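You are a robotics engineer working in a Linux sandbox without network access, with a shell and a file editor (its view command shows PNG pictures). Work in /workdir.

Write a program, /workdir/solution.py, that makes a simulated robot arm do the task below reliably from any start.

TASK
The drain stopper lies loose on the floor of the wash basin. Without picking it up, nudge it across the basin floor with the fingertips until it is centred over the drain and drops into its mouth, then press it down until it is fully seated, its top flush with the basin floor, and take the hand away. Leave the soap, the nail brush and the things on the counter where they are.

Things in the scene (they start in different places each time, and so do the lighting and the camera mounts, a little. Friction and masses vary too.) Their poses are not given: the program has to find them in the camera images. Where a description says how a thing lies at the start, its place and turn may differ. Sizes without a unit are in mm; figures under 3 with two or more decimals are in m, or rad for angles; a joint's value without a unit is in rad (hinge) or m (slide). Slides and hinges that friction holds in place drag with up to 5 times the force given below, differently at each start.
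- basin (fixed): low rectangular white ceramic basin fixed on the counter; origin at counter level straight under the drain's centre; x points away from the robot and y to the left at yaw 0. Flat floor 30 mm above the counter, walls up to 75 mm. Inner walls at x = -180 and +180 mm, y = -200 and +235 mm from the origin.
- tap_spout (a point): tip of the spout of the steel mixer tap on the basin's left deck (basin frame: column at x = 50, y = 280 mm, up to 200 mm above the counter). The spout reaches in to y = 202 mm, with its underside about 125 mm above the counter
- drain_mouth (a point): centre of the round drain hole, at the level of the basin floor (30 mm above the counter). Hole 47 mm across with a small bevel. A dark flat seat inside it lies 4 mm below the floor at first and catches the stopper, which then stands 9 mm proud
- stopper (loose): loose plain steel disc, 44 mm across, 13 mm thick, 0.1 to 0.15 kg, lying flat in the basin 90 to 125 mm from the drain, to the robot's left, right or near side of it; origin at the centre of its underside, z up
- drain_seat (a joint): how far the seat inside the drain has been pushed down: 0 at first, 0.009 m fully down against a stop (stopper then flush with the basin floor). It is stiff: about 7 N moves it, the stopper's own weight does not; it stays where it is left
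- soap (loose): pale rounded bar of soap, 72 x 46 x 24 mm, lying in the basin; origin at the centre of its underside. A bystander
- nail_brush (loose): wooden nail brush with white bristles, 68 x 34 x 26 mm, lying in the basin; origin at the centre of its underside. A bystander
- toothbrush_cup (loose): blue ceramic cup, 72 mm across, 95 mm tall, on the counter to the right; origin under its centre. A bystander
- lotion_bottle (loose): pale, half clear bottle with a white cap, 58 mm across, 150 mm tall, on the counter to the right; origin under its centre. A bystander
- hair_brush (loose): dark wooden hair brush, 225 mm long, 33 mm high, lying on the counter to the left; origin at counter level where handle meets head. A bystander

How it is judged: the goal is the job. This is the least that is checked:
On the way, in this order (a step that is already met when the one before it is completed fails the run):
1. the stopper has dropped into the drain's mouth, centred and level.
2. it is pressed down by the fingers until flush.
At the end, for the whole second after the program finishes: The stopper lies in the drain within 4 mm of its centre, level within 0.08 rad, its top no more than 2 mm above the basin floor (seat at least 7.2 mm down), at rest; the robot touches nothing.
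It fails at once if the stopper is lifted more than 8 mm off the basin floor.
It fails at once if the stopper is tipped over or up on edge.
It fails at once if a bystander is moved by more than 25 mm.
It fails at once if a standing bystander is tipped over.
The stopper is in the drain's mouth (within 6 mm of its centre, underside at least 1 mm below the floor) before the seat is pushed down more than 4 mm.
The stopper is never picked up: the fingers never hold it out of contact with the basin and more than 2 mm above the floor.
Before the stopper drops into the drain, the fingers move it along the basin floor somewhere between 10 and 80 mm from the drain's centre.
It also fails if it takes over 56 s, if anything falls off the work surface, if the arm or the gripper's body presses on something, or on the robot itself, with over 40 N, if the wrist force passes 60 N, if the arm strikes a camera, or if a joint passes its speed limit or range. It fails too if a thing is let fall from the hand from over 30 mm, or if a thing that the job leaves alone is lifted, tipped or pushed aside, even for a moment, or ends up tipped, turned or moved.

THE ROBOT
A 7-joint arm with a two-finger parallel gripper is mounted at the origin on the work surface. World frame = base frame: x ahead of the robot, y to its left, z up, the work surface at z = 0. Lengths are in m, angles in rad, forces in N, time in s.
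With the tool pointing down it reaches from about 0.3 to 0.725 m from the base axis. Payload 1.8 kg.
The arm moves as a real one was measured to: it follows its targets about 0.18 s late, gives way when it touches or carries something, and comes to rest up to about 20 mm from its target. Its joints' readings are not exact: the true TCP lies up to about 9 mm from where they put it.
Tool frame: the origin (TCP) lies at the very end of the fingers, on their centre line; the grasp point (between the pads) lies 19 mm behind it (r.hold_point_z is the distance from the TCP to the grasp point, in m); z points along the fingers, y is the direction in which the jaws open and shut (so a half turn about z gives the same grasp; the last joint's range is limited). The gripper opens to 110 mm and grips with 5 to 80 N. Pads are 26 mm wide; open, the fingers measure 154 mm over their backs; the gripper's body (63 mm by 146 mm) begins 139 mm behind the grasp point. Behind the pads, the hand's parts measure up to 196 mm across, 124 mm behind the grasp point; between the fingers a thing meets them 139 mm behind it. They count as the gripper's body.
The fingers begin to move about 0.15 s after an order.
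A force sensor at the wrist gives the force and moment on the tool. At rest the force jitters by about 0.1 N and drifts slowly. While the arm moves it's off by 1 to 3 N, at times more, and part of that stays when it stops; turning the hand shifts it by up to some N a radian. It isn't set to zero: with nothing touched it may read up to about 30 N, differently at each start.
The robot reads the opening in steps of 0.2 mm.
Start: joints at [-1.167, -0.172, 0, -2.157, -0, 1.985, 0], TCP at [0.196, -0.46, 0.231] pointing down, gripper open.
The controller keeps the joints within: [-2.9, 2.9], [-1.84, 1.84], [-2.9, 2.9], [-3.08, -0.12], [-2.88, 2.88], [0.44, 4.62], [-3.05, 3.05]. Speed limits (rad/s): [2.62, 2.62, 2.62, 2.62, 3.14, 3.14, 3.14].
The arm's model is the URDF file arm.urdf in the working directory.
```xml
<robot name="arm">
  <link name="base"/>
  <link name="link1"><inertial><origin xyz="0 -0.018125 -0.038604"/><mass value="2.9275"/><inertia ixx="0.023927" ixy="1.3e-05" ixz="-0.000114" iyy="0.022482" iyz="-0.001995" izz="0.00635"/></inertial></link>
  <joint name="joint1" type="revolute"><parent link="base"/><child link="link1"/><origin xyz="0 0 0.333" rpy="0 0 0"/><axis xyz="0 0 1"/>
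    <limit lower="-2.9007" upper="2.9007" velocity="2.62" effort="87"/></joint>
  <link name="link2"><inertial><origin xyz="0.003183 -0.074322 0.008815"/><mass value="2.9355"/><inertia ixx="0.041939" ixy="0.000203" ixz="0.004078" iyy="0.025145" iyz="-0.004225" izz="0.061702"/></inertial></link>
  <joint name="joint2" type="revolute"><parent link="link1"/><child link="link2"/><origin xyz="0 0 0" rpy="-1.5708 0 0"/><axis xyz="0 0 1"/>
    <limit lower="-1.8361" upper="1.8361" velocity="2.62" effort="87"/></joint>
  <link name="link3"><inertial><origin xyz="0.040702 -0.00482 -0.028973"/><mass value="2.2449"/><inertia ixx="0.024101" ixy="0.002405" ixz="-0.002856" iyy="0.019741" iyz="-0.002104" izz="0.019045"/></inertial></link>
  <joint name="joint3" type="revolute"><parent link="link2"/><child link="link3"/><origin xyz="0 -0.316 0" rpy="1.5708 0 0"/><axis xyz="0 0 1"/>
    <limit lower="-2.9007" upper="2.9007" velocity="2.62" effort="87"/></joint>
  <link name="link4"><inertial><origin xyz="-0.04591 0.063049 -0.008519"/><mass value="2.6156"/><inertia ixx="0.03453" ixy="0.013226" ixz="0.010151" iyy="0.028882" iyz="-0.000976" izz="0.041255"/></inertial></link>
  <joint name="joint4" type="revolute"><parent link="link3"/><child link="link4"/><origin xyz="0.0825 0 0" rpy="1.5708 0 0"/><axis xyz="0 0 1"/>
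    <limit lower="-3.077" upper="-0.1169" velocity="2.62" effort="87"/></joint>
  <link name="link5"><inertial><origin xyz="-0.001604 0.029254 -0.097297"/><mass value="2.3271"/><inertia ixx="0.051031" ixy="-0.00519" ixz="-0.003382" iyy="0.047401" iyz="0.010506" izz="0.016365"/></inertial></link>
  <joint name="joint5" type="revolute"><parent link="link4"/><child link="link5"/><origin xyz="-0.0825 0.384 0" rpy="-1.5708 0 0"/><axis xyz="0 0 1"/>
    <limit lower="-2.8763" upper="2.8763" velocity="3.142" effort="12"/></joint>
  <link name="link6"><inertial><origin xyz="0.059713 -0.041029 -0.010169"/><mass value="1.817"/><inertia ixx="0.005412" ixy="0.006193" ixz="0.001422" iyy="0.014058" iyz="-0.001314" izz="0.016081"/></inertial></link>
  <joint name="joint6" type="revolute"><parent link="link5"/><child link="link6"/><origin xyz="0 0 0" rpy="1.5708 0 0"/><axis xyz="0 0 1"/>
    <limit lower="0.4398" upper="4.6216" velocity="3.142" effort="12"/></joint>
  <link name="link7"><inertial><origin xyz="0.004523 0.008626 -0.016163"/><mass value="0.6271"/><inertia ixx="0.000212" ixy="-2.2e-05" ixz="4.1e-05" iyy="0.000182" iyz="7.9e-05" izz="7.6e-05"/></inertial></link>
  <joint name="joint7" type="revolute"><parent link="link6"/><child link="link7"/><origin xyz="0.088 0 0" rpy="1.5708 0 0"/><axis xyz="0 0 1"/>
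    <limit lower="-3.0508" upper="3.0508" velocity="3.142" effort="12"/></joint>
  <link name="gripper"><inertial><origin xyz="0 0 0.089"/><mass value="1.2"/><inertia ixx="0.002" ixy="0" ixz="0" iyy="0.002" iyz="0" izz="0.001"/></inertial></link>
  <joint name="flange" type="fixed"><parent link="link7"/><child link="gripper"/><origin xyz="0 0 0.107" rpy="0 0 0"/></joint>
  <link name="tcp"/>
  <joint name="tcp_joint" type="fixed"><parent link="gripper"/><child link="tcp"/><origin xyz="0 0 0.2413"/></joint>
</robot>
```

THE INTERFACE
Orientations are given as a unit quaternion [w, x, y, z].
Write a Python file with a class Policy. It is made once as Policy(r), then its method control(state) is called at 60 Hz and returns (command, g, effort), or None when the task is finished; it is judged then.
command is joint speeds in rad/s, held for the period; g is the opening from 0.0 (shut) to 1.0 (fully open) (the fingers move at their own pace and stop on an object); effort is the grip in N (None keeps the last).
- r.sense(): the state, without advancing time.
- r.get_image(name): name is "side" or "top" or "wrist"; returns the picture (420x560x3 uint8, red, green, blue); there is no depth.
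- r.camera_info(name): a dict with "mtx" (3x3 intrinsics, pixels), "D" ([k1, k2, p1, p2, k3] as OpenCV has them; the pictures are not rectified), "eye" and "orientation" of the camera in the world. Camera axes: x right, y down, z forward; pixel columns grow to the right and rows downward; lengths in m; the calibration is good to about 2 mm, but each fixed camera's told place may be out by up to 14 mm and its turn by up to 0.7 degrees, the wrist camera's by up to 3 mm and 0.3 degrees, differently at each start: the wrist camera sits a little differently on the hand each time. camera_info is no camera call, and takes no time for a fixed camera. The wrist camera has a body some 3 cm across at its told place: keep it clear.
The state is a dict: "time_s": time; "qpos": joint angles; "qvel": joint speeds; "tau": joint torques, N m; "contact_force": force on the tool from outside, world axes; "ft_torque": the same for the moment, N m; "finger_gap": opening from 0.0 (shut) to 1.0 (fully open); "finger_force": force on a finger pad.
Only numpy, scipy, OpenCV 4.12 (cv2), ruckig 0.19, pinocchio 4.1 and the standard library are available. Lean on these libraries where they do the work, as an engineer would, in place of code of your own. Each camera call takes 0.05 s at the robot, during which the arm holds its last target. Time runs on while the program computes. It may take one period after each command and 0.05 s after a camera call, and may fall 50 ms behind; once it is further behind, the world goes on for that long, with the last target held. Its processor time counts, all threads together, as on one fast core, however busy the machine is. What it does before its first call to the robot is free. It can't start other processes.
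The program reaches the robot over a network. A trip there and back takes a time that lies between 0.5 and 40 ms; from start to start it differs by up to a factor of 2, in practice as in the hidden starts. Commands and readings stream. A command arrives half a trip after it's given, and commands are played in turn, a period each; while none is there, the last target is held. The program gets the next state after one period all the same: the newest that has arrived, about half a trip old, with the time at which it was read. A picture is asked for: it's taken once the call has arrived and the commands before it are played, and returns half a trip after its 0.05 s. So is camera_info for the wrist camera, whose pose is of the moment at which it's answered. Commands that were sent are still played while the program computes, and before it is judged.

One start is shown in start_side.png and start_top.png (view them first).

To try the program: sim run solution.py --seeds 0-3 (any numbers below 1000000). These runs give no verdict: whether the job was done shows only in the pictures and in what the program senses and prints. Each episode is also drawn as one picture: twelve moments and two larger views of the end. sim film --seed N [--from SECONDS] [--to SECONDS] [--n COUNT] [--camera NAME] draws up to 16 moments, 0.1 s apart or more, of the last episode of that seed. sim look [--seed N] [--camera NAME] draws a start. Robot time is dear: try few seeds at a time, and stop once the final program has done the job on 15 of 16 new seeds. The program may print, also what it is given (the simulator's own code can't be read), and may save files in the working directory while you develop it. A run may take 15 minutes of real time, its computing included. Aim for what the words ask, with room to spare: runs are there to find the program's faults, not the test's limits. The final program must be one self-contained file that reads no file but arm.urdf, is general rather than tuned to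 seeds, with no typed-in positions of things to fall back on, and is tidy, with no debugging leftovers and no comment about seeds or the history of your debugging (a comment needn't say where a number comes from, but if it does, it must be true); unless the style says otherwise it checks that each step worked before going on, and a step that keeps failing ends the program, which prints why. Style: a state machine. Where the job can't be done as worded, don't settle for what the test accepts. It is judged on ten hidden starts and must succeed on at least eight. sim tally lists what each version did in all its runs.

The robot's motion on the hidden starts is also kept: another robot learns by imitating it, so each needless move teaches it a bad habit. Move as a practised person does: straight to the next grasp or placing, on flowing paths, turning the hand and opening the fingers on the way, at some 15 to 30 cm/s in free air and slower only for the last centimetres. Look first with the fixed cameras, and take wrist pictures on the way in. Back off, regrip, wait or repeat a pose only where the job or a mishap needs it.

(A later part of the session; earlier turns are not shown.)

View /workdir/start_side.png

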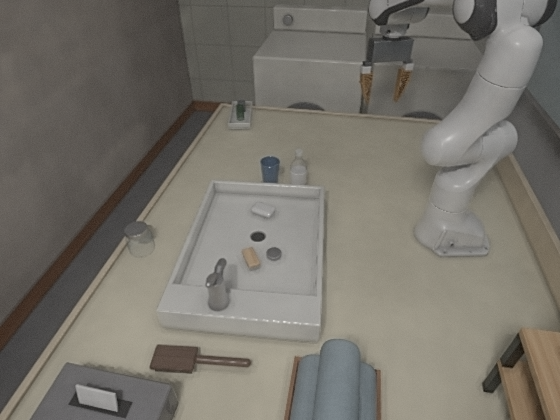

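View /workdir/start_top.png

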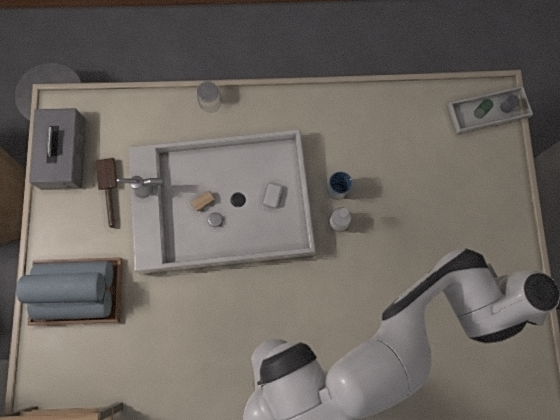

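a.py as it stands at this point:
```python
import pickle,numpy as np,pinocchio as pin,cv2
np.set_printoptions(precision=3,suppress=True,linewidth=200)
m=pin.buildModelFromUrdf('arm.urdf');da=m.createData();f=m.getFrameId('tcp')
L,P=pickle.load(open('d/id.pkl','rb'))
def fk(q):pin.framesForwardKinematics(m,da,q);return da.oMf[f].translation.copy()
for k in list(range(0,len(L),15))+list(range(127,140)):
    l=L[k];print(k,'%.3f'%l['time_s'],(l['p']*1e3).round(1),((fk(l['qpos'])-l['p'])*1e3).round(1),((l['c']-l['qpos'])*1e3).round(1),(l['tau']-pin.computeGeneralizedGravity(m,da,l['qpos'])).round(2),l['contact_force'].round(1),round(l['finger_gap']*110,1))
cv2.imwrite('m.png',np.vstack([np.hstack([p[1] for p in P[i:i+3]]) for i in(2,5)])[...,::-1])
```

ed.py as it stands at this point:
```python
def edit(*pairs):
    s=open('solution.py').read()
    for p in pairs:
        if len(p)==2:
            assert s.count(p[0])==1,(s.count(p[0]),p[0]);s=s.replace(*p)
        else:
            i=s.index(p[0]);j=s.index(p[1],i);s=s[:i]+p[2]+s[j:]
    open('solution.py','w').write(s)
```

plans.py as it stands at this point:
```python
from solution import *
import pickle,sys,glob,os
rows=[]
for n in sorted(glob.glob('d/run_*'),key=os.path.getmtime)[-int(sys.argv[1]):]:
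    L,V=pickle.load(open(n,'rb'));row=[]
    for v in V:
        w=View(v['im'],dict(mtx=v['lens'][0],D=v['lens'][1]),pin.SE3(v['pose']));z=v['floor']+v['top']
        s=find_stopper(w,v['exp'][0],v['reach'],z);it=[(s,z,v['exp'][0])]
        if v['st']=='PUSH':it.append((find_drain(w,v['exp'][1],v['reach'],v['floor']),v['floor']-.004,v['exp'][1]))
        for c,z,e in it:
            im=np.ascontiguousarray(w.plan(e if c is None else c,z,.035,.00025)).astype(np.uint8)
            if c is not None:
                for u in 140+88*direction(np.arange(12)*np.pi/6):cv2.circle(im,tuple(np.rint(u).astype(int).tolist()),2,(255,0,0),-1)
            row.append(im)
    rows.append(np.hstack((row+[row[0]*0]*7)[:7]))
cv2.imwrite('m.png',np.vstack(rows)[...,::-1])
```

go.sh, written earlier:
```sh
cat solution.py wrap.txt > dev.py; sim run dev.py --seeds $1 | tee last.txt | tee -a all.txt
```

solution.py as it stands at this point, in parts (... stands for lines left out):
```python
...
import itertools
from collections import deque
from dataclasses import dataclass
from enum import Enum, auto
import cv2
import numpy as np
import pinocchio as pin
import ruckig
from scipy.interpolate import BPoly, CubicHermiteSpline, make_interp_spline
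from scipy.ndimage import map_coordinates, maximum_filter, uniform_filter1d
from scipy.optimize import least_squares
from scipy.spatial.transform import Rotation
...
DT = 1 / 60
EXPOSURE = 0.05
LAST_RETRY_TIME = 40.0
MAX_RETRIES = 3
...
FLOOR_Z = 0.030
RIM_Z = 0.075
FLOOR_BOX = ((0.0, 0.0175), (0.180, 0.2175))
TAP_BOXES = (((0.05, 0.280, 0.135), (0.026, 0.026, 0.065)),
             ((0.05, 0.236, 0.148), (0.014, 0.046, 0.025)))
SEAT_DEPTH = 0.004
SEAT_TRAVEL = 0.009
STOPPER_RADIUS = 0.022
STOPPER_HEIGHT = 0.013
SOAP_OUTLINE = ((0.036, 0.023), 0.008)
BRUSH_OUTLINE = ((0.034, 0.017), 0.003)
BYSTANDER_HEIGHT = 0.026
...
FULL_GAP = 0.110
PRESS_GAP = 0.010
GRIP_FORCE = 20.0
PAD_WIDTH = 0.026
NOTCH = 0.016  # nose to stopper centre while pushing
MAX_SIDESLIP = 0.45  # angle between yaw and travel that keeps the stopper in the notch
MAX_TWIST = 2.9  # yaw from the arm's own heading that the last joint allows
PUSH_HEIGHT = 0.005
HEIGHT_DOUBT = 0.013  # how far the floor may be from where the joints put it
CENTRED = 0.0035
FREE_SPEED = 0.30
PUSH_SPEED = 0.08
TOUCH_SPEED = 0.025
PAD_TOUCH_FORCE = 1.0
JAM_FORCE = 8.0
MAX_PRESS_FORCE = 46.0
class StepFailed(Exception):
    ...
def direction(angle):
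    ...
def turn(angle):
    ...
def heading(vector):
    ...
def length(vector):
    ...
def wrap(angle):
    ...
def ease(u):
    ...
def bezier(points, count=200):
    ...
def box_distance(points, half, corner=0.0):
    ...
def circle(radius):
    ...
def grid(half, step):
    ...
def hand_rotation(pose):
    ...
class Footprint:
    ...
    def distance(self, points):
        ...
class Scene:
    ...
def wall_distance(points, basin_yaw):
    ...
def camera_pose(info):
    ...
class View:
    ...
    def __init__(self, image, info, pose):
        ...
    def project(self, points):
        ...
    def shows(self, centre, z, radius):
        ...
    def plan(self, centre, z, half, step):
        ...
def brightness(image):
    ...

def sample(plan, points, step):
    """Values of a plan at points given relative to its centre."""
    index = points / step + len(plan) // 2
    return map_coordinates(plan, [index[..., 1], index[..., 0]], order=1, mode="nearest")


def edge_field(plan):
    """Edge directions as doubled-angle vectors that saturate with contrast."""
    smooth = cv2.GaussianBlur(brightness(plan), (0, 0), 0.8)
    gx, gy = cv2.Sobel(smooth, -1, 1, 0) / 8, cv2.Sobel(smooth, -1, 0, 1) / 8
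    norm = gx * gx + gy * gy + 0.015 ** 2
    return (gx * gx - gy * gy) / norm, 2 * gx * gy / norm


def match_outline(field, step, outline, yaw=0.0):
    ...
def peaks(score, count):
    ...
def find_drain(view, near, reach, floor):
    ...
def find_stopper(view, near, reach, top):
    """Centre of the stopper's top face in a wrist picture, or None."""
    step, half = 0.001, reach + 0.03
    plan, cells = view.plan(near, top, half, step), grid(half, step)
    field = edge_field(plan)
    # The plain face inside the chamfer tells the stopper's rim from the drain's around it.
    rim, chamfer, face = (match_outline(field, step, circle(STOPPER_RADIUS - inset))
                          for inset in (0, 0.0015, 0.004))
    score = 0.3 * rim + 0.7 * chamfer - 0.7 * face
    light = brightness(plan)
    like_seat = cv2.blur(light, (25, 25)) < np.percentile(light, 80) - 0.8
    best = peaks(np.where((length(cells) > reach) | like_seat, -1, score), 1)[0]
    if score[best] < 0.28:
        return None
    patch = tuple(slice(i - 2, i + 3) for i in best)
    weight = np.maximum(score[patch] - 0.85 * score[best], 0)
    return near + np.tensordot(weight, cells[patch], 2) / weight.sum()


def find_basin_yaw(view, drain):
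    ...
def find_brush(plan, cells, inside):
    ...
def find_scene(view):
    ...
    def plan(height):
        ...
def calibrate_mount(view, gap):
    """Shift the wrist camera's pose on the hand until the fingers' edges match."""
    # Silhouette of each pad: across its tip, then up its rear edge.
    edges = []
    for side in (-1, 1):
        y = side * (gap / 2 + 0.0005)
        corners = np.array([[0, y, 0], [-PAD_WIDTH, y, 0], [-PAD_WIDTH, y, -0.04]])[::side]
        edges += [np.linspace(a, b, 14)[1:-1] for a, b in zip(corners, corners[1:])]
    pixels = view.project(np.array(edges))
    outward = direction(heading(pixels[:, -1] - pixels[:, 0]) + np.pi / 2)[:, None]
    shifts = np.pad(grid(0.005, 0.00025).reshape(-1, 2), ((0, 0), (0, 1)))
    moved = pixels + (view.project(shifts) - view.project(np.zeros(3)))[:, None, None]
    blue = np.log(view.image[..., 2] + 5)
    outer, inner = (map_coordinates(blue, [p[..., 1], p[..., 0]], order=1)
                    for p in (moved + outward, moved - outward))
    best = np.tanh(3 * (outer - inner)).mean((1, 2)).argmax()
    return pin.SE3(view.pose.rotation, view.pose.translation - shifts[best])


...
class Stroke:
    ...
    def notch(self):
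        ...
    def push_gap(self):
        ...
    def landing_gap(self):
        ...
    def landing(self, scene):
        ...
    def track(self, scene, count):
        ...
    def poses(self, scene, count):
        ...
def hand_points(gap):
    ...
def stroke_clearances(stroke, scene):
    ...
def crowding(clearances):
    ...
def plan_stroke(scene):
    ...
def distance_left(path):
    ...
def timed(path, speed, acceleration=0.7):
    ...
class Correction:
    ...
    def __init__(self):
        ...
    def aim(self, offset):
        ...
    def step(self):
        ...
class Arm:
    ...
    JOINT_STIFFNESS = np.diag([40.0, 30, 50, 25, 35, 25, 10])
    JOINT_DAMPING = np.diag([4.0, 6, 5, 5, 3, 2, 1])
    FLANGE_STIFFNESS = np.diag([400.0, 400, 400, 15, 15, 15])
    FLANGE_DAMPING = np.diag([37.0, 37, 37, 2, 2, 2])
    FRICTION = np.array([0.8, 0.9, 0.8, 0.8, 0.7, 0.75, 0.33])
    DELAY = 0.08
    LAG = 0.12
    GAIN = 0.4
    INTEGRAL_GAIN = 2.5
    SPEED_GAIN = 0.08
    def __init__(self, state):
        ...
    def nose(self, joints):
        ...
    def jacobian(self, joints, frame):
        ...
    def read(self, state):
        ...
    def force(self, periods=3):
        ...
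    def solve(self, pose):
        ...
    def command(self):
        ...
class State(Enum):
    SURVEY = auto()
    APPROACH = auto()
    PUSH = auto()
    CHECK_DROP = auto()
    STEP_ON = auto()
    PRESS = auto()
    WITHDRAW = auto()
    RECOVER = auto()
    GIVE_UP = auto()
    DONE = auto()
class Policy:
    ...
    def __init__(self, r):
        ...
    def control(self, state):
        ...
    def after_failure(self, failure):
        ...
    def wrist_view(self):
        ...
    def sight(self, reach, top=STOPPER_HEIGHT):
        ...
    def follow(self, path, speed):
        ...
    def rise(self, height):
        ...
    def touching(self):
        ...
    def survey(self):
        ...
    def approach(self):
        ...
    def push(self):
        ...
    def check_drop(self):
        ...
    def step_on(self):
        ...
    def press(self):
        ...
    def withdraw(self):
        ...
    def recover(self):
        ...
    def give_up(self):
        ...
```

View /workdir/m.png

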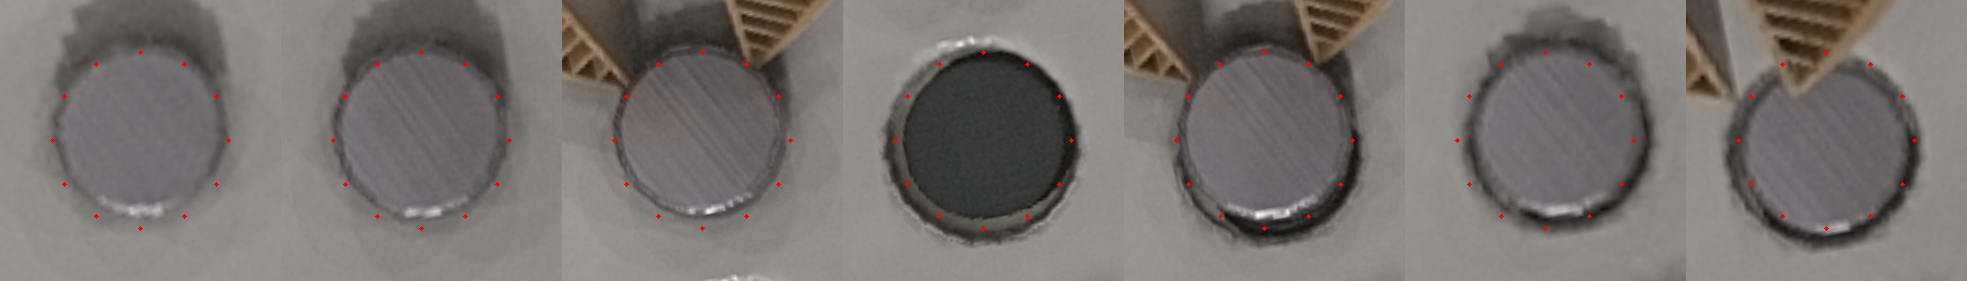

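```bash
cd /workdir; cat > a.py <<'E'
from solution import *
import pickle
np.set_printoptions(precision=2,suppress=True,linewidth=220)
L,V=pickle.load(open('d/run_214727.pkl','rb'))
g=grid(.04,.001);im=np.repeat((100+50*np.clip((length(g)-.022)/.001,-.5,.5))[...,None],3,2).astype(np.float32)
sc=match_outline(edge_field(im),.001,circle(.022));print(g[peaks(sc,1)[0]],sc.max())
for v in V[2:5]:
    w=View(v['im'],dict(mtx=v['lens'][0],D=v['lens'][1]),pin.SE3(v['pose']));z=v['floor']+v['top']
    s=find_stopper(w,v['exp'][0],v['reach'],z);p=w.plan(s,z,.035,.00025).mean(2);r=np.arange(16,28,.5);print(r)
    for a in range(4):print(a*90,sample(p,direction(a*np.pi/2)*r[:,None]/1e3,.00025).astype(int))
v=V[2];w=View(v['im'],dict(mtx=v['lens'][0],D=v['lens'][1]),pin.SE3(v['pose']));z=v['floor']+v['top'];s=find_stopper(w,v['exp'][0],v['reach'],z)
d=find_drain(w,v['exp'][1],.012,v['floor']);p=w.plan(d,v['floor']-.004,.035,.00025).mean(2);print('drain')
for a in range(4):print(a*90,sample(p,direction(a*np.pi/2)*r[:,None]/1e3,.00025).astype(int))
im=np.ascontiguousarray(w.plan(s,z,.035,.0001)).astype(np.uint8);cv2.circle(im,(350,350),220,(255,0,0),1);cv2.imwrite('m.png',im[...,::-1])
E
python3 a.py
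```

View /workdir/m.png

```text
[0. 0.] 0.95744073
[16.  16.5 17.  17.5 18.  18.5 19.  19.5 20.  20.5 21.  21.5 22.  22.5 23.  23.5 24.  24.5 25.  25.5 26.  26.5 27.  27.5]
0 [100 101 100  94  82  80  84  83  79  84  97 112 114 113 117 119 120 120 122 124 127 128 127 127]
90 [124 128 130 118 108  95  81  95 108 117 121 120 120 122 124 128 131 133 135 136 136 135 135 136]
180 [110 111 113 114 110 113 115 117  93  85  87  69  89 113 116 116 116 116 113 115 118 120 121 122]
270 [91 92 90 88 87 89 90 91 91 95 96 86 79 74 72 65 56 49 48 49 49 50 51 57]
[16.  16.5 17.  17.5 18.  18.5 19.  19.5 20.  20.5 21.  21.5 22.  22.5 23.  23.5 24.  24.5 25.  25.5 26.  26.5 27.  27.5]
0 [102 102 103 103  97  98  96  89  92  90  79  74  49  18  25  48  75  96 114 124 126 128 130 132]
90 [100  97  96 158 204 225 180 116  65  56  46  46  52  30  21  22  40  63  77  80  91 110 130 139]
180 [112 111 112 116 117 115 110  86  81  85  67  73  89 100 100  98 103 113 121 120 125 129 128 130]
270 [ 98 100 100  99  97  96  96  97 100 101  98  84  74  68  84  82  61  47  41  41  45  50  51  54]
[16.  16.5 17.  17.5 18.  18.5 19.  19.5 20.  20.5 21.  21.5 22.  22.5 23.  23.5 24.  24.5 25.  25.5 26.  26.5 27.  27.5]
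0 [102 101 101 101 101 101 102 104 105 102  99  93  86  82  83  82  73  65  55  47  55  74  91 103]
90 [125 138 148 156 138 118  81  43  32  44  57  70  82  93 105 116 129 136 141 143 141 139 138 136]
180 [112 104  87  70  61  55  57  72  86 102 117 124 128 132 135 139 141 143 142 142 142 142 143 143]
270 [111 112 111 107 104 104 105 107 109 109 102  94  86  79  71  64  57  54  51  62  74  81  85  89]
drain
0 [ 56  56  56  58  58  55  54  54  35  28  30  30  28  31  43  78 111 131 137 145 152 146 145 145]
90 [ 55  52  51  54  50  48  44  40  87  94  90  82  81  70  61  57  53  65  85 110 124 139 146 146]
180 [ 55  54  54  54  52  50  46  45  55  78  86  80  71  61  50  44  68 105 121 130 136 143 144 143]
270 [ 56  57  55  53  51  51  55  50  40  30  23  22  35  64  95 129 158 168 167 154 147 140 136 137]
```

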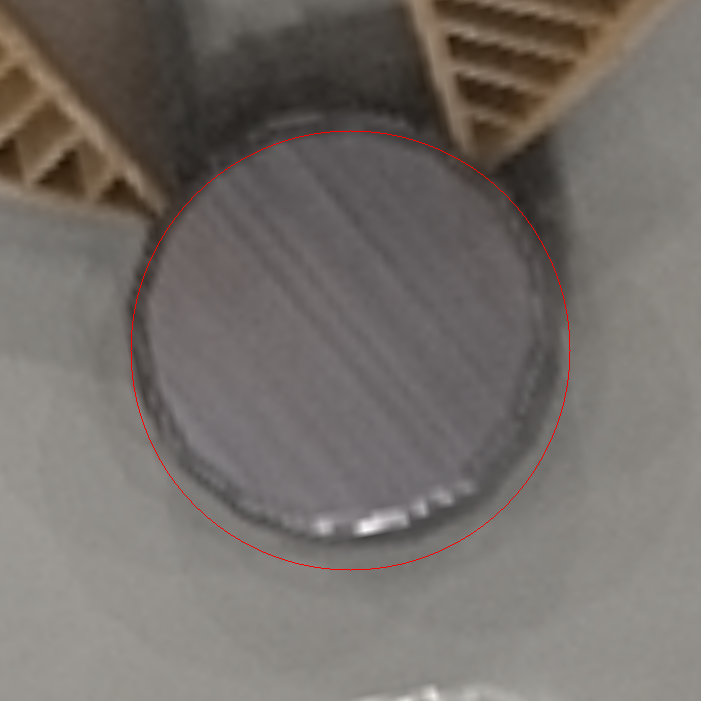

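```bash
cd /workdir; python3 - <<'E'
from ed import edit
edit(("    field = edge_field(plan)\n","    light = brightness(plan)\n",'''    field = edge_field(plan, saturation=0.03)
    # The plain face inside the chamfer tells the stopper's rim from the drain's around it.
    rim, chamfer, face = (match_outline(field, step, circle(STOPPER_RADIUS - inset))
                          for inset in (0.0005, 0.0027, 0.0055))
    score = 0.3 * rim + 0.7 * chamfer - 0.7 * face
'''),
("def edge_field(plan):","def edge_field(plan, saturation=0.015):"),("0.015 ** 2","saturation ** 2"),
("step, half = 0.001, reach + 0.03","step, half = 0.0008, reach + 0.03"),
("if score[best] < 0.28:","if score[best] < 0.2:"),
("""        y = side * (gap / 2 + 0.0005)
        corners = np.array([[0, y, 0], [-PAD_WIDTH, y, 0], [-PAD_WIDTH, y, -0.04]])[::side]""",
"""        rear, y = 0.001 - PAD_WIDTH, side * (gap / 2 + 0.0005)
        corners = np.array([[0, y, 0], [rear, y, 0], [rear, y, -0.04]])[::side]"""))
E
RE=1 python3 show.py 0; sh go.sh 6,18,106; python3 show.py 0; python3 plans.py 4
```

View /workdir/m.png

```text
d/run_214727.pkl floor 33.4
  press z0 9.0 zmin -1.5 zend -0.8 Fmax 27.2 dur 1.1
  2.37 APPRO h160 stop-exp [-10.1 -22.9] stop-nose [ 40.3 -34.6] stop-D [-109.9  -12.7] drain-D [-2.9  0.9]
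  2.92 APPRO h70 stop-exp [-0.8 -0.5] stop-nose [22.6 -0.5] stop-D [-108.4    1.5] drain-D [-0.6  2. ]
  5.23 PUSH h4 stop-exp [-1.  -0.2] stop-nose [15.  -0.2] stop-D [-61.1   0.6] drain-D [0.6 1.5]
  6.66 CHECK h6 stop-exp [-0.9  0.6] stop-nose [15.   0.5] stop-D [-0.2  0.7] drain-D None
  7.74 RECOV h142 stop-exp [-2.6 -2.8] stop-nose [15.2 -1.6] stop-D [-0.1 -0.5] drain-D None
  11.54 WITHD h93 stop-exp [-0.6 -2.1] stop-nose [-13.   -2.5] stop-D [ 1.3 -0.2] drain-D None
seed 6: ran (11.94 s, 0.2 s of it while the program computed)
  peaks (forces smoothed over 0.04 s; joint_speed as a share of its limit): {'wrist_N': 19.96, 'joint_speed': 0.47}
  printed:
    The stopper is seated.
    Stroke(first_yaw=np.float64(2.922364254490086), last_yaw=np.float64(2.922364254490086), lean=np.float64(0.0), bow=np.float64(0.0), standoff=np.float64(0.026)) 4 d/run_264395.pkl
seed 18: ran (12.32 s, 0.82 s of it while the program computed)
  peaks (forces smoothed over 0.04 s; joint_speed as a share of its limit): {'wrist_N': 20.11, 'joint_speed': 0.34}
  printed:
    The stopper is seated.
    Stroke(first_yaw=np.float64(-0.09889662826370132), last_yaw=np.float64(-0.09889662826370132), lean=np.float64(0.0), bow=np.float64(0.0), standoff=np.float64(0.013999999999999999)) 4 d/run_206458.pkl
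seed 106: ran (12.34 s, 0.19 s of it while the program computed)
  peaks (forces smoothed over 0.04 s; joint_speed as a share of its limit): {'wrist_N': 19.7, 'joint_speed': 0.28}
  printed:
    The stopper is seated.
    Stroke(first_yaw=np.float64(-1.850746149318688), last_yaw=np.float64(-1.850746149318688), lean=np.float64(0.44999999999999996), bow=np.float64(0.0), standoff=np.float64(0.026)) 4 d/run_61047.pkl
seed 6 drawn, picture: /workdir/pics/film_7_6.png
seed 18 drawn, picture: /workdir/pics/film_7_18.png
seed 106 drawn, picture: /workdir/pics/film_7_106.png
3 run
d/run_264395.pkl floor 34.3
  press z0 8.1 zmin -2.3 zend -1.7 Fmax 23.2 dur 1.1
  3.20 APPRO h160 stop-exp [-9.1 -0.1] stop-nose [ -1.8 -37.3] stop-D [-100.9  -27.8] drain-D [-4.   2.6]
  3.78 APPRO h68 stop-exp [ 1.4 -1. ] stop-nose [28.4 -0.5] stop-D [-102.4  -14.4] drain-D [-1.1  1.8]
  6.03 PUSH h4 stop-exp [-0.8 -0.5] stop-nose [15.2 -0.5] stop-D [-59.8  -8.8] drain-D [0. 0.]
  7.43 CHECK h5 stop-exp [-0.1 -0.3] stop-nose [15.9 -0.3] stop-D [0.8 0.3] drain-D None
  10.64 WITHD h93 stop-exp [-3.9  0.8] stop-nose [-17.    0.7] stop-D [-3.1  1.1] drain-D None
d/run_206458.pkl floor 32.7
  press z0 9.8 zmin -1.0 zend -0.2 Fmax 26.0 dur 1.1
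  3.31 APPRO h162 stop-exp [ 9.2 -5.4] stop-nose [31.2 31.7] stop-D [-129.5  -27.9] drain-D [4.5 1.5]
  3.88 APPRO h70 stop-exp [-1.4  1.4] stop-nose [12.8 -0.2] stop-D [-132.   -21.1] drain-D None
  6.54 PUSH h5 stop-exp [-1.9 -0.9] stop-nose [10.1 -0.9] stop-D [-57.   -8.7] drain-D [0. 0.]
  7.96 CHECK h5 stop-exp [-1.3 -1.6] stop-nose [10.7 -1.6] stop-D [-0.5 -0.9] drain-D None
  11.03 WITHD h93 stop-exp [-0.3 -1.4] stop-nose [-12.9  -1.6] stop-D [-0.8 -2.4] drain-D None
d/run_61047.pkl floor 31.2
  press z0 11.0 zmin 0.7 zend 1.2 Fmax 23.5 dur 1.0
  2.56 APPRO h162 stop-exp [0.2 0.2] stop-nose [-75.4  16.7] stop-D [-163.7    2.4] drain-D [4.1 0.9]
  3.19 APPRO h73 stop-exp [-3.  -0.5] stop-nose [-5.9  0.1] stop-D [-166.7   -4.2] drain-D None
  6.59 PUSH h5 stop-exp [-1.1  1.2] stop-nose [14.9  1.3] stop-D [-59.7   0.2] drain-D [0. 0.]
  8.03 CHECK h5 stop-exp [-1.  1.] stop-nose [15.  1.] stop-D [0.7 1.7] drain-D None
  11.04 WITHD h93 stop-exp [1.2 1. ] stop-nose [-11.2   2.3] stop-D [1.9 2.7] drain-D None
```

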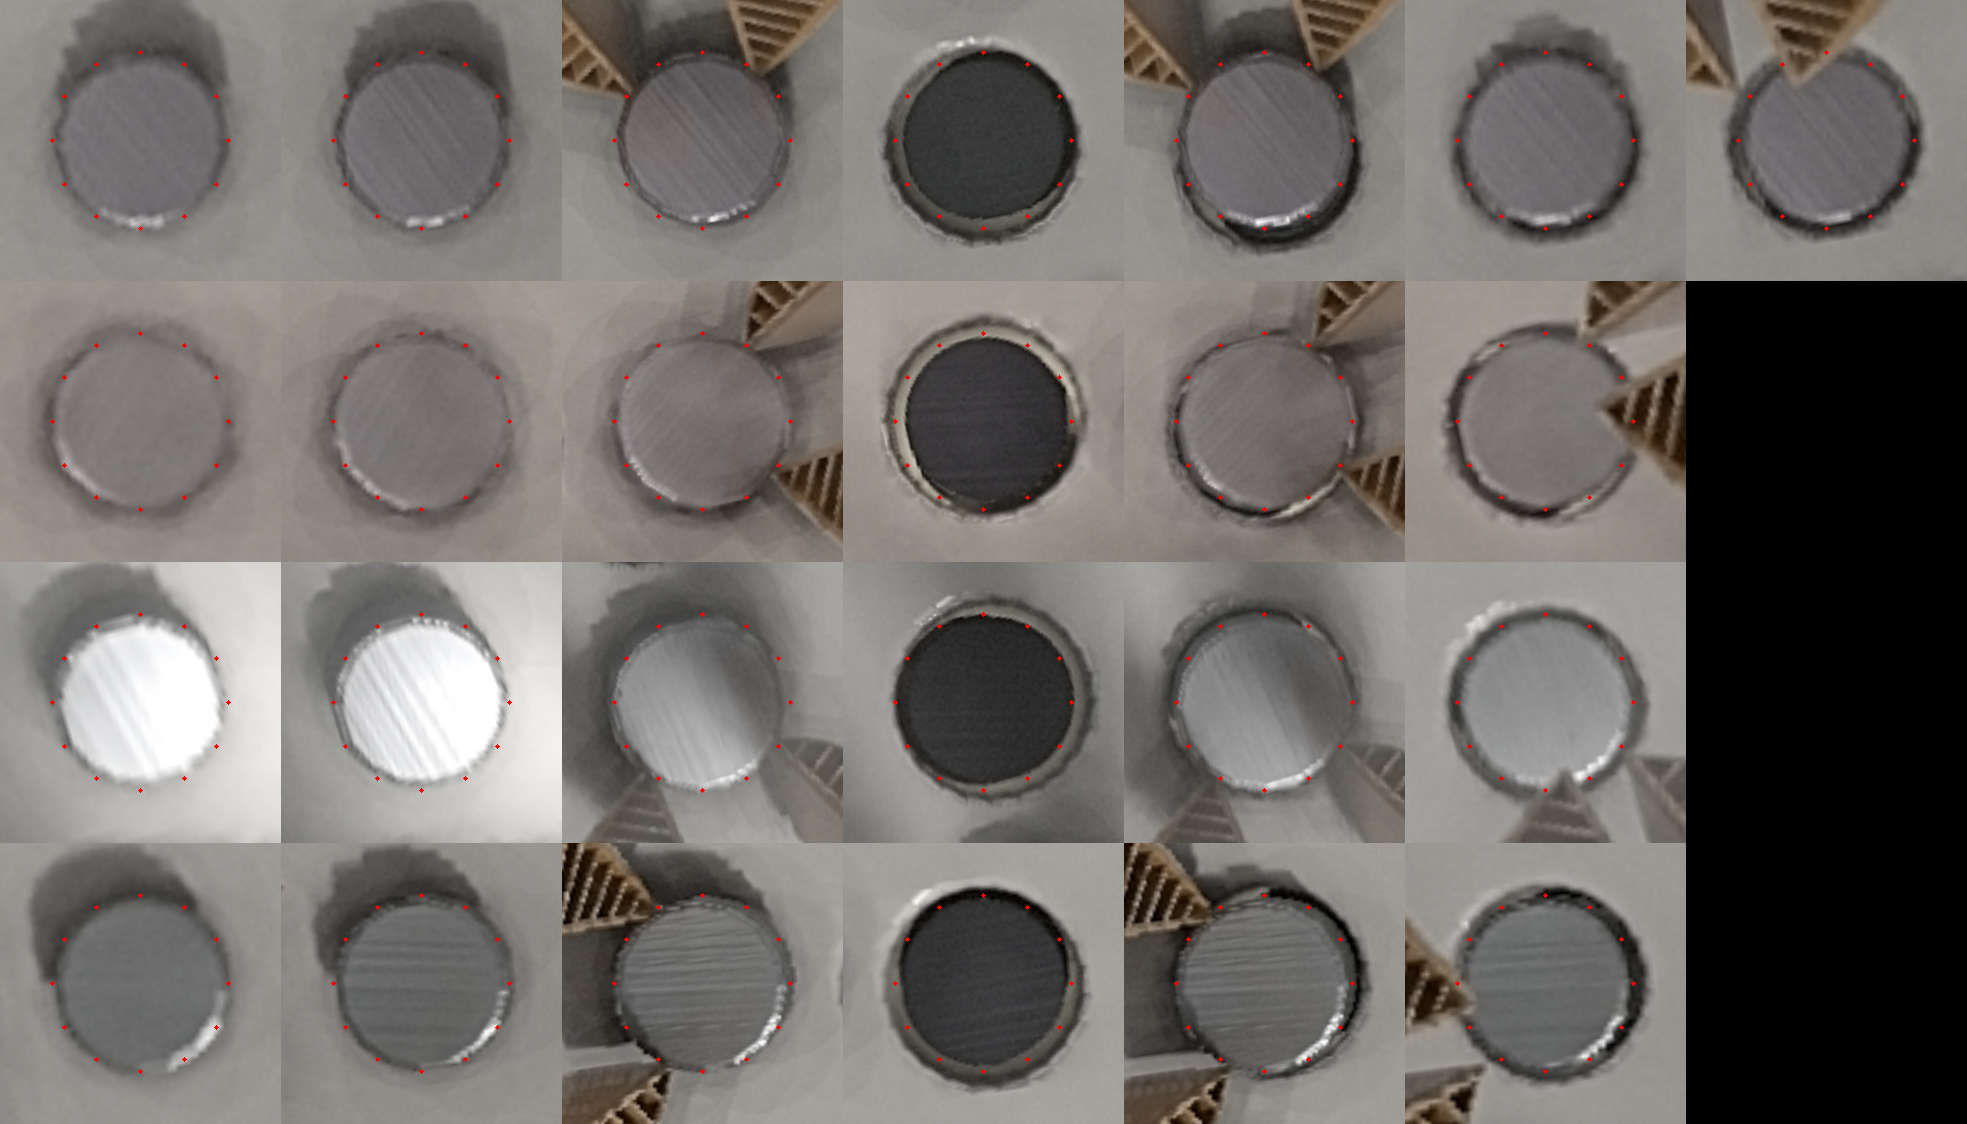

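```bash
cd /workdir; python3 show.py 7 | awk '/run_206458/{p=1} p' | grep -v WITHD; sim film --seed 106 --from 2.8 --to 10 --n 12 --camera side
```

View /workdir/pics/film_7_106.png

```text
d/run_206458.pkl floor 32.7
3.94 APPRO [403.9 110.9  53.8] e [-0.4  1.6 -1. ] F [-0.7 -1.3 -1.3] 0.0 g50.8 ff0.0 v123
4.06 APPRO [403.4 110.8  42.4] e [-0.3  0.7 -1.2] F [-0.5  0.3 -0.2] 0.0 g50.8 ff0.0 v81
4.17 APPRO [404.  111.7  33.1] e [0.9 0.7 0.9] F [ 0.3  0.4 -0.6] 0.0 g50.8 ff0.0 v84
4.29 APPRO [403.1 111.5  23.2] e [0.  0.5 0.3] F [-0.5 -1.2 -0.7] 0.0 g50.8 ff0.0 v79
4.41 APPRO [403.2 111.5  15.6] e [ 0.   0.5 -0.5] F [-0.3 -0.4 -0.2] 0.0 g50.8 ff0.0 v53
4.53 APPRO [403.4 111.5  10.6] e [ 0.2  0.5 -0.6] F [-0.1 -0.4  0. ] 0.0 g50.8 ff0.0 v35
4.64 APPRO [403.6 111.6   7.1] e [ 0.4  0.6 -0.5] F [ 0.7 -0.6  0. ] 0.0 g50.8 ff0.0 v26
4.76 APPRO [403.6 111.5   4.3] e [ 0.4  0.6 -0.3] F [-0.3 -1.4 -0.5] 0.0 g50.8 ff0.0 v22
4.88 APPRO [403.7 111.6   1.6] e [ 0.5  0.6 -0.2] F [-0.  -0.8  0.5] 0.0 g50.8 ff0.0 v24
4.99 PUSH [403.8 111.6  -0.4] e [0.6 0.6 0.7] F [-3.3 -1.7  9.9] 0.0 g50.8 ff5.2 v6
5.11 PUSH [404.4 111.8   0.4] e [1.2 0.8 1.4] F [-0.3 -1.5  0.1] 0.0 g49.3 ff0.1 v5
5.22 PUSH [403.6 111.5   1.5] e [-0.1  0.6 -1.1] F [ 0.  -1.3 -0.4] 0.0 g37.9 ff0.0 v24
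5.34 PUSH [405.4 110.7   4.2] e [-1.4 -0.2 -0.8] F [-0.  -1.1  0.8] 0.0 g37.0 ff0.1 v47
5.46 PUSH [411.1 110.5   5. ] e [-0.3 -0.8 -0. ] F [-0.7 -0.7 -0.8] 0.0 g37.0 ff0.1 v45
5.58 PUSH [415.8 110.8   4.4] e [-0.4 -0.8 -0.6] F [-0.1 -0.9  0.6] 0.0 g37.0 ff0.2 v36
5.69 PUSH [421.  111.4   4.5] e [-0.7 -0.7 -0.5] F [-0.1 -1.1  0.2] 0.0 g37.0 ff0.2 v52
5.81 PUSH [428.  111.8   5. ] e [-0.9 -0.8 -0. ] F [-0.5 -0.7 -0.2] 0.0 g37.0 ff0.2 v67
5.92 PUSH [436.8 112.4   5. ] e [-1.  -0.9 -0. ] F [-0.8 -0.3  0.5] 0.0 g37.0 ff0.2 v83
6.04 PUSH [446.6 113.3   4.9] e [-0.6 -0.7 -0.1] F [ 0.3  1.  -0.4] 0.0 g37.0 ff0.2 v86
6.16 PUSH [456.2 114.3   5. ] e [-0.3 -0.5 -0. ] F [-0.9 -0.8  0.2] 0.0 g37.0 ff0.2 v81
6.28 PUSH [465.5 115.2   5. ] e [-0.3 -0.3  0. ] F [-0.7  0.2 -0.3] 0.0 g37.0 ff0.2 v80
6.39 PUSH [475.  116.    5.1] e [-0.2 -0.2  0.1] F [-1.2 -1.  -0.5] 0.0 g37.0 ff0.2 v82
6.56 PUSH [488.3 117.2   5.1] e [-0.  -0.1  0.1] F [-0.1 -1.1  0.1] 0.0 g37.0 ff0.2 v80
6.67 PUSH [496.6 117.9   4.9] e [ 1.2  0.2 -0. ] F [ 0.3 -0.7  1.6] 0.0 g37.0 ff0.2 v57
6.79 PUSH [501.2 117.3   4.8] e [ 0.8  0.5 -0.2] F [-0.1 -0.   0.2] 0.0 g37.0 ff0.2 v32
6.91 PUSH [505.7 116.5   5.2] e [-0.5 -0.   0.2] F [-0.6 -1.  -1.2] 0.0 g37.0 ff0.2 v50
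7.03 PUSH [511.9 117.    5.4] e [-0.3  0.   0.4] F [-1.  -1.3 -0.9] 0.0 g37.0 ff0.1 v55
7.14 PUSH [517.7 117.9   5.2] e [0.2 0.5 0.2] F [-0.5 -0.4 -0. ] 0.0 g37.0 ff0.2 v42
7.26 PUSH [522.1 118.3   5. ] e [0.  0.5 0. ] F [-0.9 -1.3  0.7] 0.0 g37.0 ff0.2 v36
7.38 PUSH [526.1 118.7   5.3] e [0.2 0.6 0.3] F [ 0.2 -0.9 -0.6] 0.0 g37.0 ff0.2 v31
7.49 PUSH [529.6 119.    5.5] e [0.3 0.6 0.5] F [ 0.3 -0.8  0.3] 0.0 g37.0 ff0.1 v29
7.61 PUSH [532.9 119.2   5.4] e [0.6 0.6 0.4] F [ 0.2 -0.6 -0. ] 0.0 g37.0 ff0.1 v25
7.72 PUSH [535.4 119.3   4.9] e [ 0.2  0.5 -0.1] F [ 0.1 -0.5 -0.4] 0.0 g37.0 ff0.1 v25
7.84 PUSH [538.1 119.5   4.8] e [ 0.3  0.5 -0.2] F [ 0.5 -0.9 -0.1] 0.0 g37.0 ff0.0 v23
8.01 STEP_ [539.7 119.7   4.9] e [ 1.   0.6 -0.1] F [-0.6 -1.2 -0. ] 0.0 g37.0 ff0.1 v1
8.12 STEP_ [539.6 119.7   4.8] e [ 1.3  0.6 -0.3] F [ 0.  -0.9  0.3] 0.0 g37.0 ff0.1 v3
8.24 STEP_ [538.2 119.4   5.8] e [ 1.6  0.1 -1.9] F [-0.4 -1.  -0.8] 0.0 g37.0 ff0.0 v36
8.36 STEP_ [537.7 119.1  13.1] e [-0.7  0.1 -2.8] F [-1.3 -1.1 -0.8] 0.0 g37.0 ff0.0 v95
8.47 STEP_ [545.4 118.1  23.5] e [-1.4  0.   0.2] F [ 0.2 -1.3 -0.5] 0.0 g35.3 ff0.0 v121
8.59 STEP_ [556.3 115.9  27.1] e [-0.1 -1.1  3.1] F [ 1.2 -0.8  0.9] 0.0 g13.1 ff0.0 v84
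8.71 STEP_ [562.3 114.9  22. ] e [ 0.4 -1.4  2.2] F [-0.5 -1.1  0.3] 0.0 g10.3 ff0.0 v70
8.82 STEP_ [564.2 115.6  15.3] e [ 1.  -0.6  0.3] F [ 1.4 -0.5 -0.6] 0.0 g10.0 ff0.0 v47
8.94 STEP_ [564.2 115.8  11.5] e [ 1.  -0.4 -0. ] F [ 0.3 -1.2  0.2] 0.0 g10.0 ff0.0 v22
9.06 PRESS [564.2 115.8   9.5] e [ 1.  -0.4  0.9] F [-1.6 -1.1  6.2] 6.4 g10.0 ff3.4 v2
9.18 PRESS [564.  115.8   9.4] e [ 0.9 -0.4  1.7] F [ 0.4 -1.   6.4] 10.8 g10.0 ff3.2 v7
9.29 PRESS [563.7 115.7   9. ] e [ 0.6 -0.5  1.3] F [ 1.8 -0.4 10.3] 15.2 g10.0 ff5.0 v3
9.41 PRESS [563.2 115.6   7.9] e [ 0.  -0.6  0.1] F [ 2.5 -0.2 11.1] 17.9 g10.0 ff5.3 v21
9.53 PRESS [561.7 115.3   4.1] e [-1.5 -0.9 -3.2] F [ 2.1 -0.4 12.3] 16.3 g10.0 ff5.6 v46
9.64 PRESS [562.2 115.4  -1. ] e [-1.  -0.7 -6.5] F [-1.5 -1.2 25.6] 13.5 g10.0 ff14.2 v4
9.76 PRESS [562.2 115.5  -0.3] e [-0.9 -0.7 -4.1] F [ 0.2 -0.7 12.3] 17.9 g10.0 ff6.1 v4
9.88 PRESS [562.1 115.4  -0.6] e [-1.  -0.8 -2.6] F [ 0.  -0.8 16.8] 22.2 g10.0 ff8.2 v2
9.99 PRESS [562.  115.4  -0.9] e [-1.1 -0.8 -1.3] F [-0.3 -0.9 21.3] 10.8 g10.0 ff10.7 v2
  press z0 9.8 zmin -1.0 zend -0.2 Fmax 26.0 dur 1.1
  3.31 APPRO h162 stop-exp [ 9.2 -5.4] stop-nose [31.2 31.7] stop-D [-129.5  -27.9] drain-D [4.5 1.5]
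  3.88 APPRO h70 stop-exp [-1.4  1.4] stop-nose [12.8 -0.2] stop-D [-132.   -21.1] drain-D None
  6.54 PUSH h5 stop-exp [-1.9 -0.9] stop-nose [10.1 -0.9] stop-D [-57.   -8.7] drain-D [0. 0.]
  7.96 CHECK h5 stop-exp [-1.3 -1.6] stop-nose [10.7 -1.6] stop-D [-0.5 -0.9] drain-D None
d/run_61047.pkl floor 31.2
3.19 APPRO [581.5  19.2  66.5] e [ 0.   1.1 -0.1] F [-0.8 -0.6 -0.1] 0.0 g30.2 ff0.0 v138
3.31 APPRO [583.1  24.8  53.5] e [-0.   1.1 -1.8] F [1.1 0.4 0. ] 0.0 g30.2 ff0.0 v101
3.42 APPRO [585.   30.3  44.2] e [ 0.2 -0.4 -0.3] F [ 0.4 -1.3 -0.1] 0.0 g30.2 ff0.0 v96
3.54 APPRO [587.2  37.1  35.2] e [0.8 0.4 1.3] F [ 0.8 -0.2 -0.1] 0.0 g30.2 ff0.0 v98
3.66 APPRO [588.1  41.7  25.5] e [0.5 1.  0.2] F [ 0.3 -0.2 -0.2] 0.0 g30.2 ff0.0 v83
3.77 APPRO [588.6  44.4  17.9] e [ 0.1  0.7 -0.9] F [-0.1  0.4  0.2] 0.0 g30.2 ff0.0 v57
3.89 APPRO [588.9  46.4  12.9] e [-0.3  0.4 -1.1] F [ 1.  -0.5  0.1] 0.0 g30.2 ff0.0 v38
4.01 APPRO [589.2  48.1   9.5] e [-0.4  0.4 -0.8] F [ 0.4 -0.4  0.1] 0.0 g30.2 ff0.0 v28
4.12 APPRO [589.3  49.3   6.9] e [-0.7  0.3 -0.7] F [ 0.1 -0.4  0.1] 0.0 g30.2 ff0.0 v20
4.24 APPRO [589.8  50.2   4.6] e [-0.6  0.  -0.4] F [ 0.5 -0.8  0.7] 0.0 g30.2 ff0.0 v23
4.36 APPRO [590.2  51.4   2.1] e [-0.5  0.  -0.3] F [ 0.3 -0.8  1.2] 0.0 g30.2 ff0.0 v24
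4.47 PUSH [590.8  52.4  -0.3] e [-0.2 -0.2 -0. ] F [-0.1 -1.2  2.9] 0.0 g30.2 ff1.5 v16
4.59 PUSH [591.5  52.5  -0.1] e [ 0.3 -0.4  1.2] F [-0.5 -1.   2.4] 0.0 g30.2 ff1.1 v12
4.71 PUSH [591.5  52.7   1.1] e [ 0.6  0.7 -0. ] F [ 0.4 -0.7 -0. ] 0.0 g30.2 ff0.1 v15
4.83 PUSH [590.6  50.7   2.8] e [ 0.7  2.2 -1.2] F [ 0.4 -0.2  0.8] 0.0 g30.2 ff0.0 v41
4.94 PUSH [589.9  45.6   3.7] e [ 1.2  1.4 -1.2] F [0.6 0.2 1.1] 0.0 g30.2 ff0.0 v43
5.06 PUSH [589.   40.7   4. ] e [ 1.7  1.1 -1. ] F [ 1.3 -0.5  1. ] 0.0 g30.2 ff0.1 v44
5.17 PUSH [587.6  35.9   3.9] e [ 1.5  1.3 -1.1] F [ 0.4  0.4 -0.1] 0.0 g30.2 ff0.1 v45
5.29 PUSH [586.2  29.9   4.2] e [ 1.8  1.7 -0.8] F [0.8 0.4 0.9] 0.0 g30.2 ff0.1 v65
5.41 PUSH [583.4  21.4   4.4] e [ 1.1  1.5 -0.6] F [-0.4  0.1  0.2] 0.0 g30.2 ff0.1 v87
5.53 PUSH [580.5  11.6   4.7] e [ 0.6  0.8 -0.3] F [-0.9  0.9  0. ] 0.0 g30.2 ff0.1 v87
5.64 PUSH [578.    2.4   4.9] e [ 0.5  0.6 -0.2] F [0.3 0.6 0.7] 0.0 g30.2 ff0.1 v79
5.76 PUSH [575.3  -6.6   4.9] e [ 0.1  0.6 -0.1] F [-0.1  0.3  0.2] 0.0 g30.2 ff0.1 v84
5.88 PUSH [573.  -16.5   5.1] e [ 0.2 -0.2  0. ] F [-0.5  0.3  0.3] 0.0 g30.2 ff0.1 v84
5.99 PUSH [570.7 -25.7   5.1] e [ 0.2 -0.4  0.1] F [ 0.9 -0.1 -0.4] 0.0 g30.2 ff0.1 v76
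6.11 PUSH [568.2 -34.2   5.1] e [0.1 0.2 0.1] F [ 0.7 -0.  -0.8] 0.0 g30.2 ff0.1 v79
6.22 PUSH [565.5 -43.1   5. ] e [-0.3  0.3 -0. ] F [ 1.9 -0.3  0.2] 0.0 g30.2 ff0.1 v82
6.34 PUSH [563.1 -52.7   4.8] e [-0.2 -0.2 -0.3] F [ 1.4 -0.5  0.5] 0.0 g30.2 ff0.2 v81
6.46 PUSH [561.  -61.4   4.8] e [ 0.   0.  -0.2] F [ 0.3  0.4 -0. ] 0.0 g30.2 ff0.2 v72
6.62 PUSH [557.8 -73.4   4.9] e [ 0.2  0.8 -0.2] F [0.6 1.1 0.8] 0.0 g30.2 ff0.2 v80
6.74 PUSH [555.8 -81.    4.8] e [ 0.  -0.3 -0.3] F [1.  0.  0.3] 0.0 g30.2 ff0.2 v59
6.86 PUSH [554.6 -87.1   5. ] e [ 0.9 -0.3 -0.1] F [0.5 0.6 0.8] 0.0 g30.2 ff0.2 v53
6.97 PUSH [553.2 -93.2   5. ] e [ 1.1  0.2 -0. ] F [ 1.1  0.2 -0.1] 0.0 g30.2 ff0.2 v57
7.09 PUSH [551.2 -99.4   4.9] e [ 0.6 -0.4 -0.1] F [0.5 0.1 0.3] 0.0 g30.2 ff0.2 v58
7.21 PUSH [ 549.5 -105.1    5.1] e [ 0.2 -1.1  0.1] F [ 0.   0.1 -0.6] 0.0 g30.2 ff0.1 v46
7.33 PUSH [ 548.3 -109.5    5.1] e [ 0.2 -1.1  0.1] F [0.1 0.5 0.5] 0.0 g30.2 ff0.2 v35
7.44 PUSH [ 547.6 -113.1    5. ] e [ 0.4 -1.1 -0. ] F [1.4 0.9 0.5] 0.0 g30.2 ff0.2 v29
7.56 PUSH [ 547.  -116.4    5. ] e [ 0.6 -1.2  0. ] F [ 0.7  0.5 -0.1] 0.0 g30.2 ff0.1 v27
7.67 PUSH [ 546.  -119.5    4.8] e [ 0.4 -1.5 -0.2] F [ 1.  -0.1  0.4] 0.0 g30.2 ff0.1 v28
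7.79 PUSH [ 545.  -122.3    4.5] e [ 0.1 -1.4 -0.5] F [ 1.2 -0.3 -0.2] 0.0 g30.2 ff0.0 v22
7.91 PUSH [ 544.4 -124.8    4.6] e [ 0.1 -1.5 -0.4] F [-0.   0.2  0.5] 0.0 g30.2 ff0.1 v19
8.07 STEP_ [ 544.3 -125.6    4.7] e [ 0.2 -1.8 -0.3] F [ 0.7 -0.1  0. ] 0.0 g30.2 ff0.1 v1
8.19 STEP_ [ 544.3 -125.6    4.7] e [ 0.1 -2.1 -0.4] F [ 0.8  0.1 -0.1] 0.0 g30.2 ff0.1 v5
8.31 STEP_ [ 544.8 -124.3    6.7] e [ 0.2 -2.3 -1.1] F [ 1.3 -0.1 -0.7] 0.0 g30.2 ff0.0 v46
8.43 STEP_ [ 543.6 -124.2   14.8] e [-0.6 -0.  -1. ] F [ 1.2  1.4 -1. ] 0.0 g30.2 ff0.0 v97
8.54 STEP_ [ 541.  -131.5   24.6] e [-0.9  1.4  1.6] F [-0.5  0.4 -0.2] 0.0 g25.5 ff0.0 v115
8.66 STEP_ [ 538.  -142.9   27.7] e [-1.2  0.1  3.3] F [ 1.4 -1.1  0.2] 0.0 g11.3 ff0.0 v99
8.78 STEP_ [ 535.4 -151.1   24. ] e [-2.1 -1.3  3. ] F [ 0.7 -1.3  1.2] 0.0 g10.2 ff0.0 v68
8.89 STEP_ [ 534.8 -153.    17.7] e [-2.  -0.9  1.5] F [ 0.3 -0.5 -0.6] 0.0 g10.0 ff0.0 v54
9.01 STEP_ [ 535. -153.   13.] e [-1.8 -0.7  0.7] F [ 0.2  0.5 -0.2] 0.0 g10.0 ff0.0 v30
9.12 PRESS [ 535.6 -153.1   10.9] e [-1.2 -0.9  1.5] F [-2.1 -0.1  7.5] 6.6 g10.0 ff3.6 v8
9.24 PRESS [ 535.7 -153.1   10.9] e [-1.1 -0.9  2.4] F [-0.3 -0.4  6.8] 11.0 g10.0 ff3.0 v7
9.36 PRESS [ 535.4 -153.    10.2] e [-1.4 -0.8  1.6] F [ 1.2 -1.1 10.6] 14.9 g10.0 ff5.2 v3
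9.47 PRESS [ 535.1 -152.8    8.8] e [-1.7 -0.6  0.2] F [ 2.9 -1.8 11.5] 17.2 g10.0 ff5.3 v22
9.59 PRESS [ 534.9 -152.7    5.2] e [-1.9 -0.5 -3.1] F [ 2.  -1.2 12. ] 15.8 g10.0 ff5.6 v43
9.71 PRESS [ 535.4 -152.8    0.7] e [-1.4 -0.6 -5.7] F [-1.9 -0.3 23.6] 13.6 g10.0 ff13.3 v9
9.82 PRESS [ 535.8 -152.9    1.2] e [-1.1 -0.6 -3.4] F [-0.5 -0.4 13.2] 18.0 g10.0 ff6.5 v2
9.94 PRESS [ 535.6 -152.8    0.9] e [-1.2 -0.6 -1.9] F [-0.4 -0.8 17.5] 19.6 g10.0 ff8.7 v3
10.06 PRESS [ 535.6 -152.8    0.9] e [-1.2 -0.6 -1. ] F [-0.4 -1.  18.5] 5.6 g10.0 ff9.3 v5
  press z0 11.0 zmin 0.7 zend 1.2 Fmax 23.5 dur 1.0
  2.56 APPRO h162 stop-exp [0.2 0.2] stop-nose [-75.4  16.7] stop-D [-163.7    2.4] drain-D [4.1 0.9]
  3.19 APPRO h73 stop-exp [-3.  -0.5] stop-nose [-5.9  0.1] stop-D [-166.7   -4.2] drain-D None
  6.59 PUSH h5 stop-exp [-1.1  1.2] stop-nose [14.9  1.3] stop-D [-59.7   0.2] drain-D [0. 0.]
  8.03 CHECK h5 stop-exp [-1.  1.] stop-nose [15.  1.] stop-D [0.7 1.7] drain-D None
picture: /workdir/pics/part_0_106.png
```

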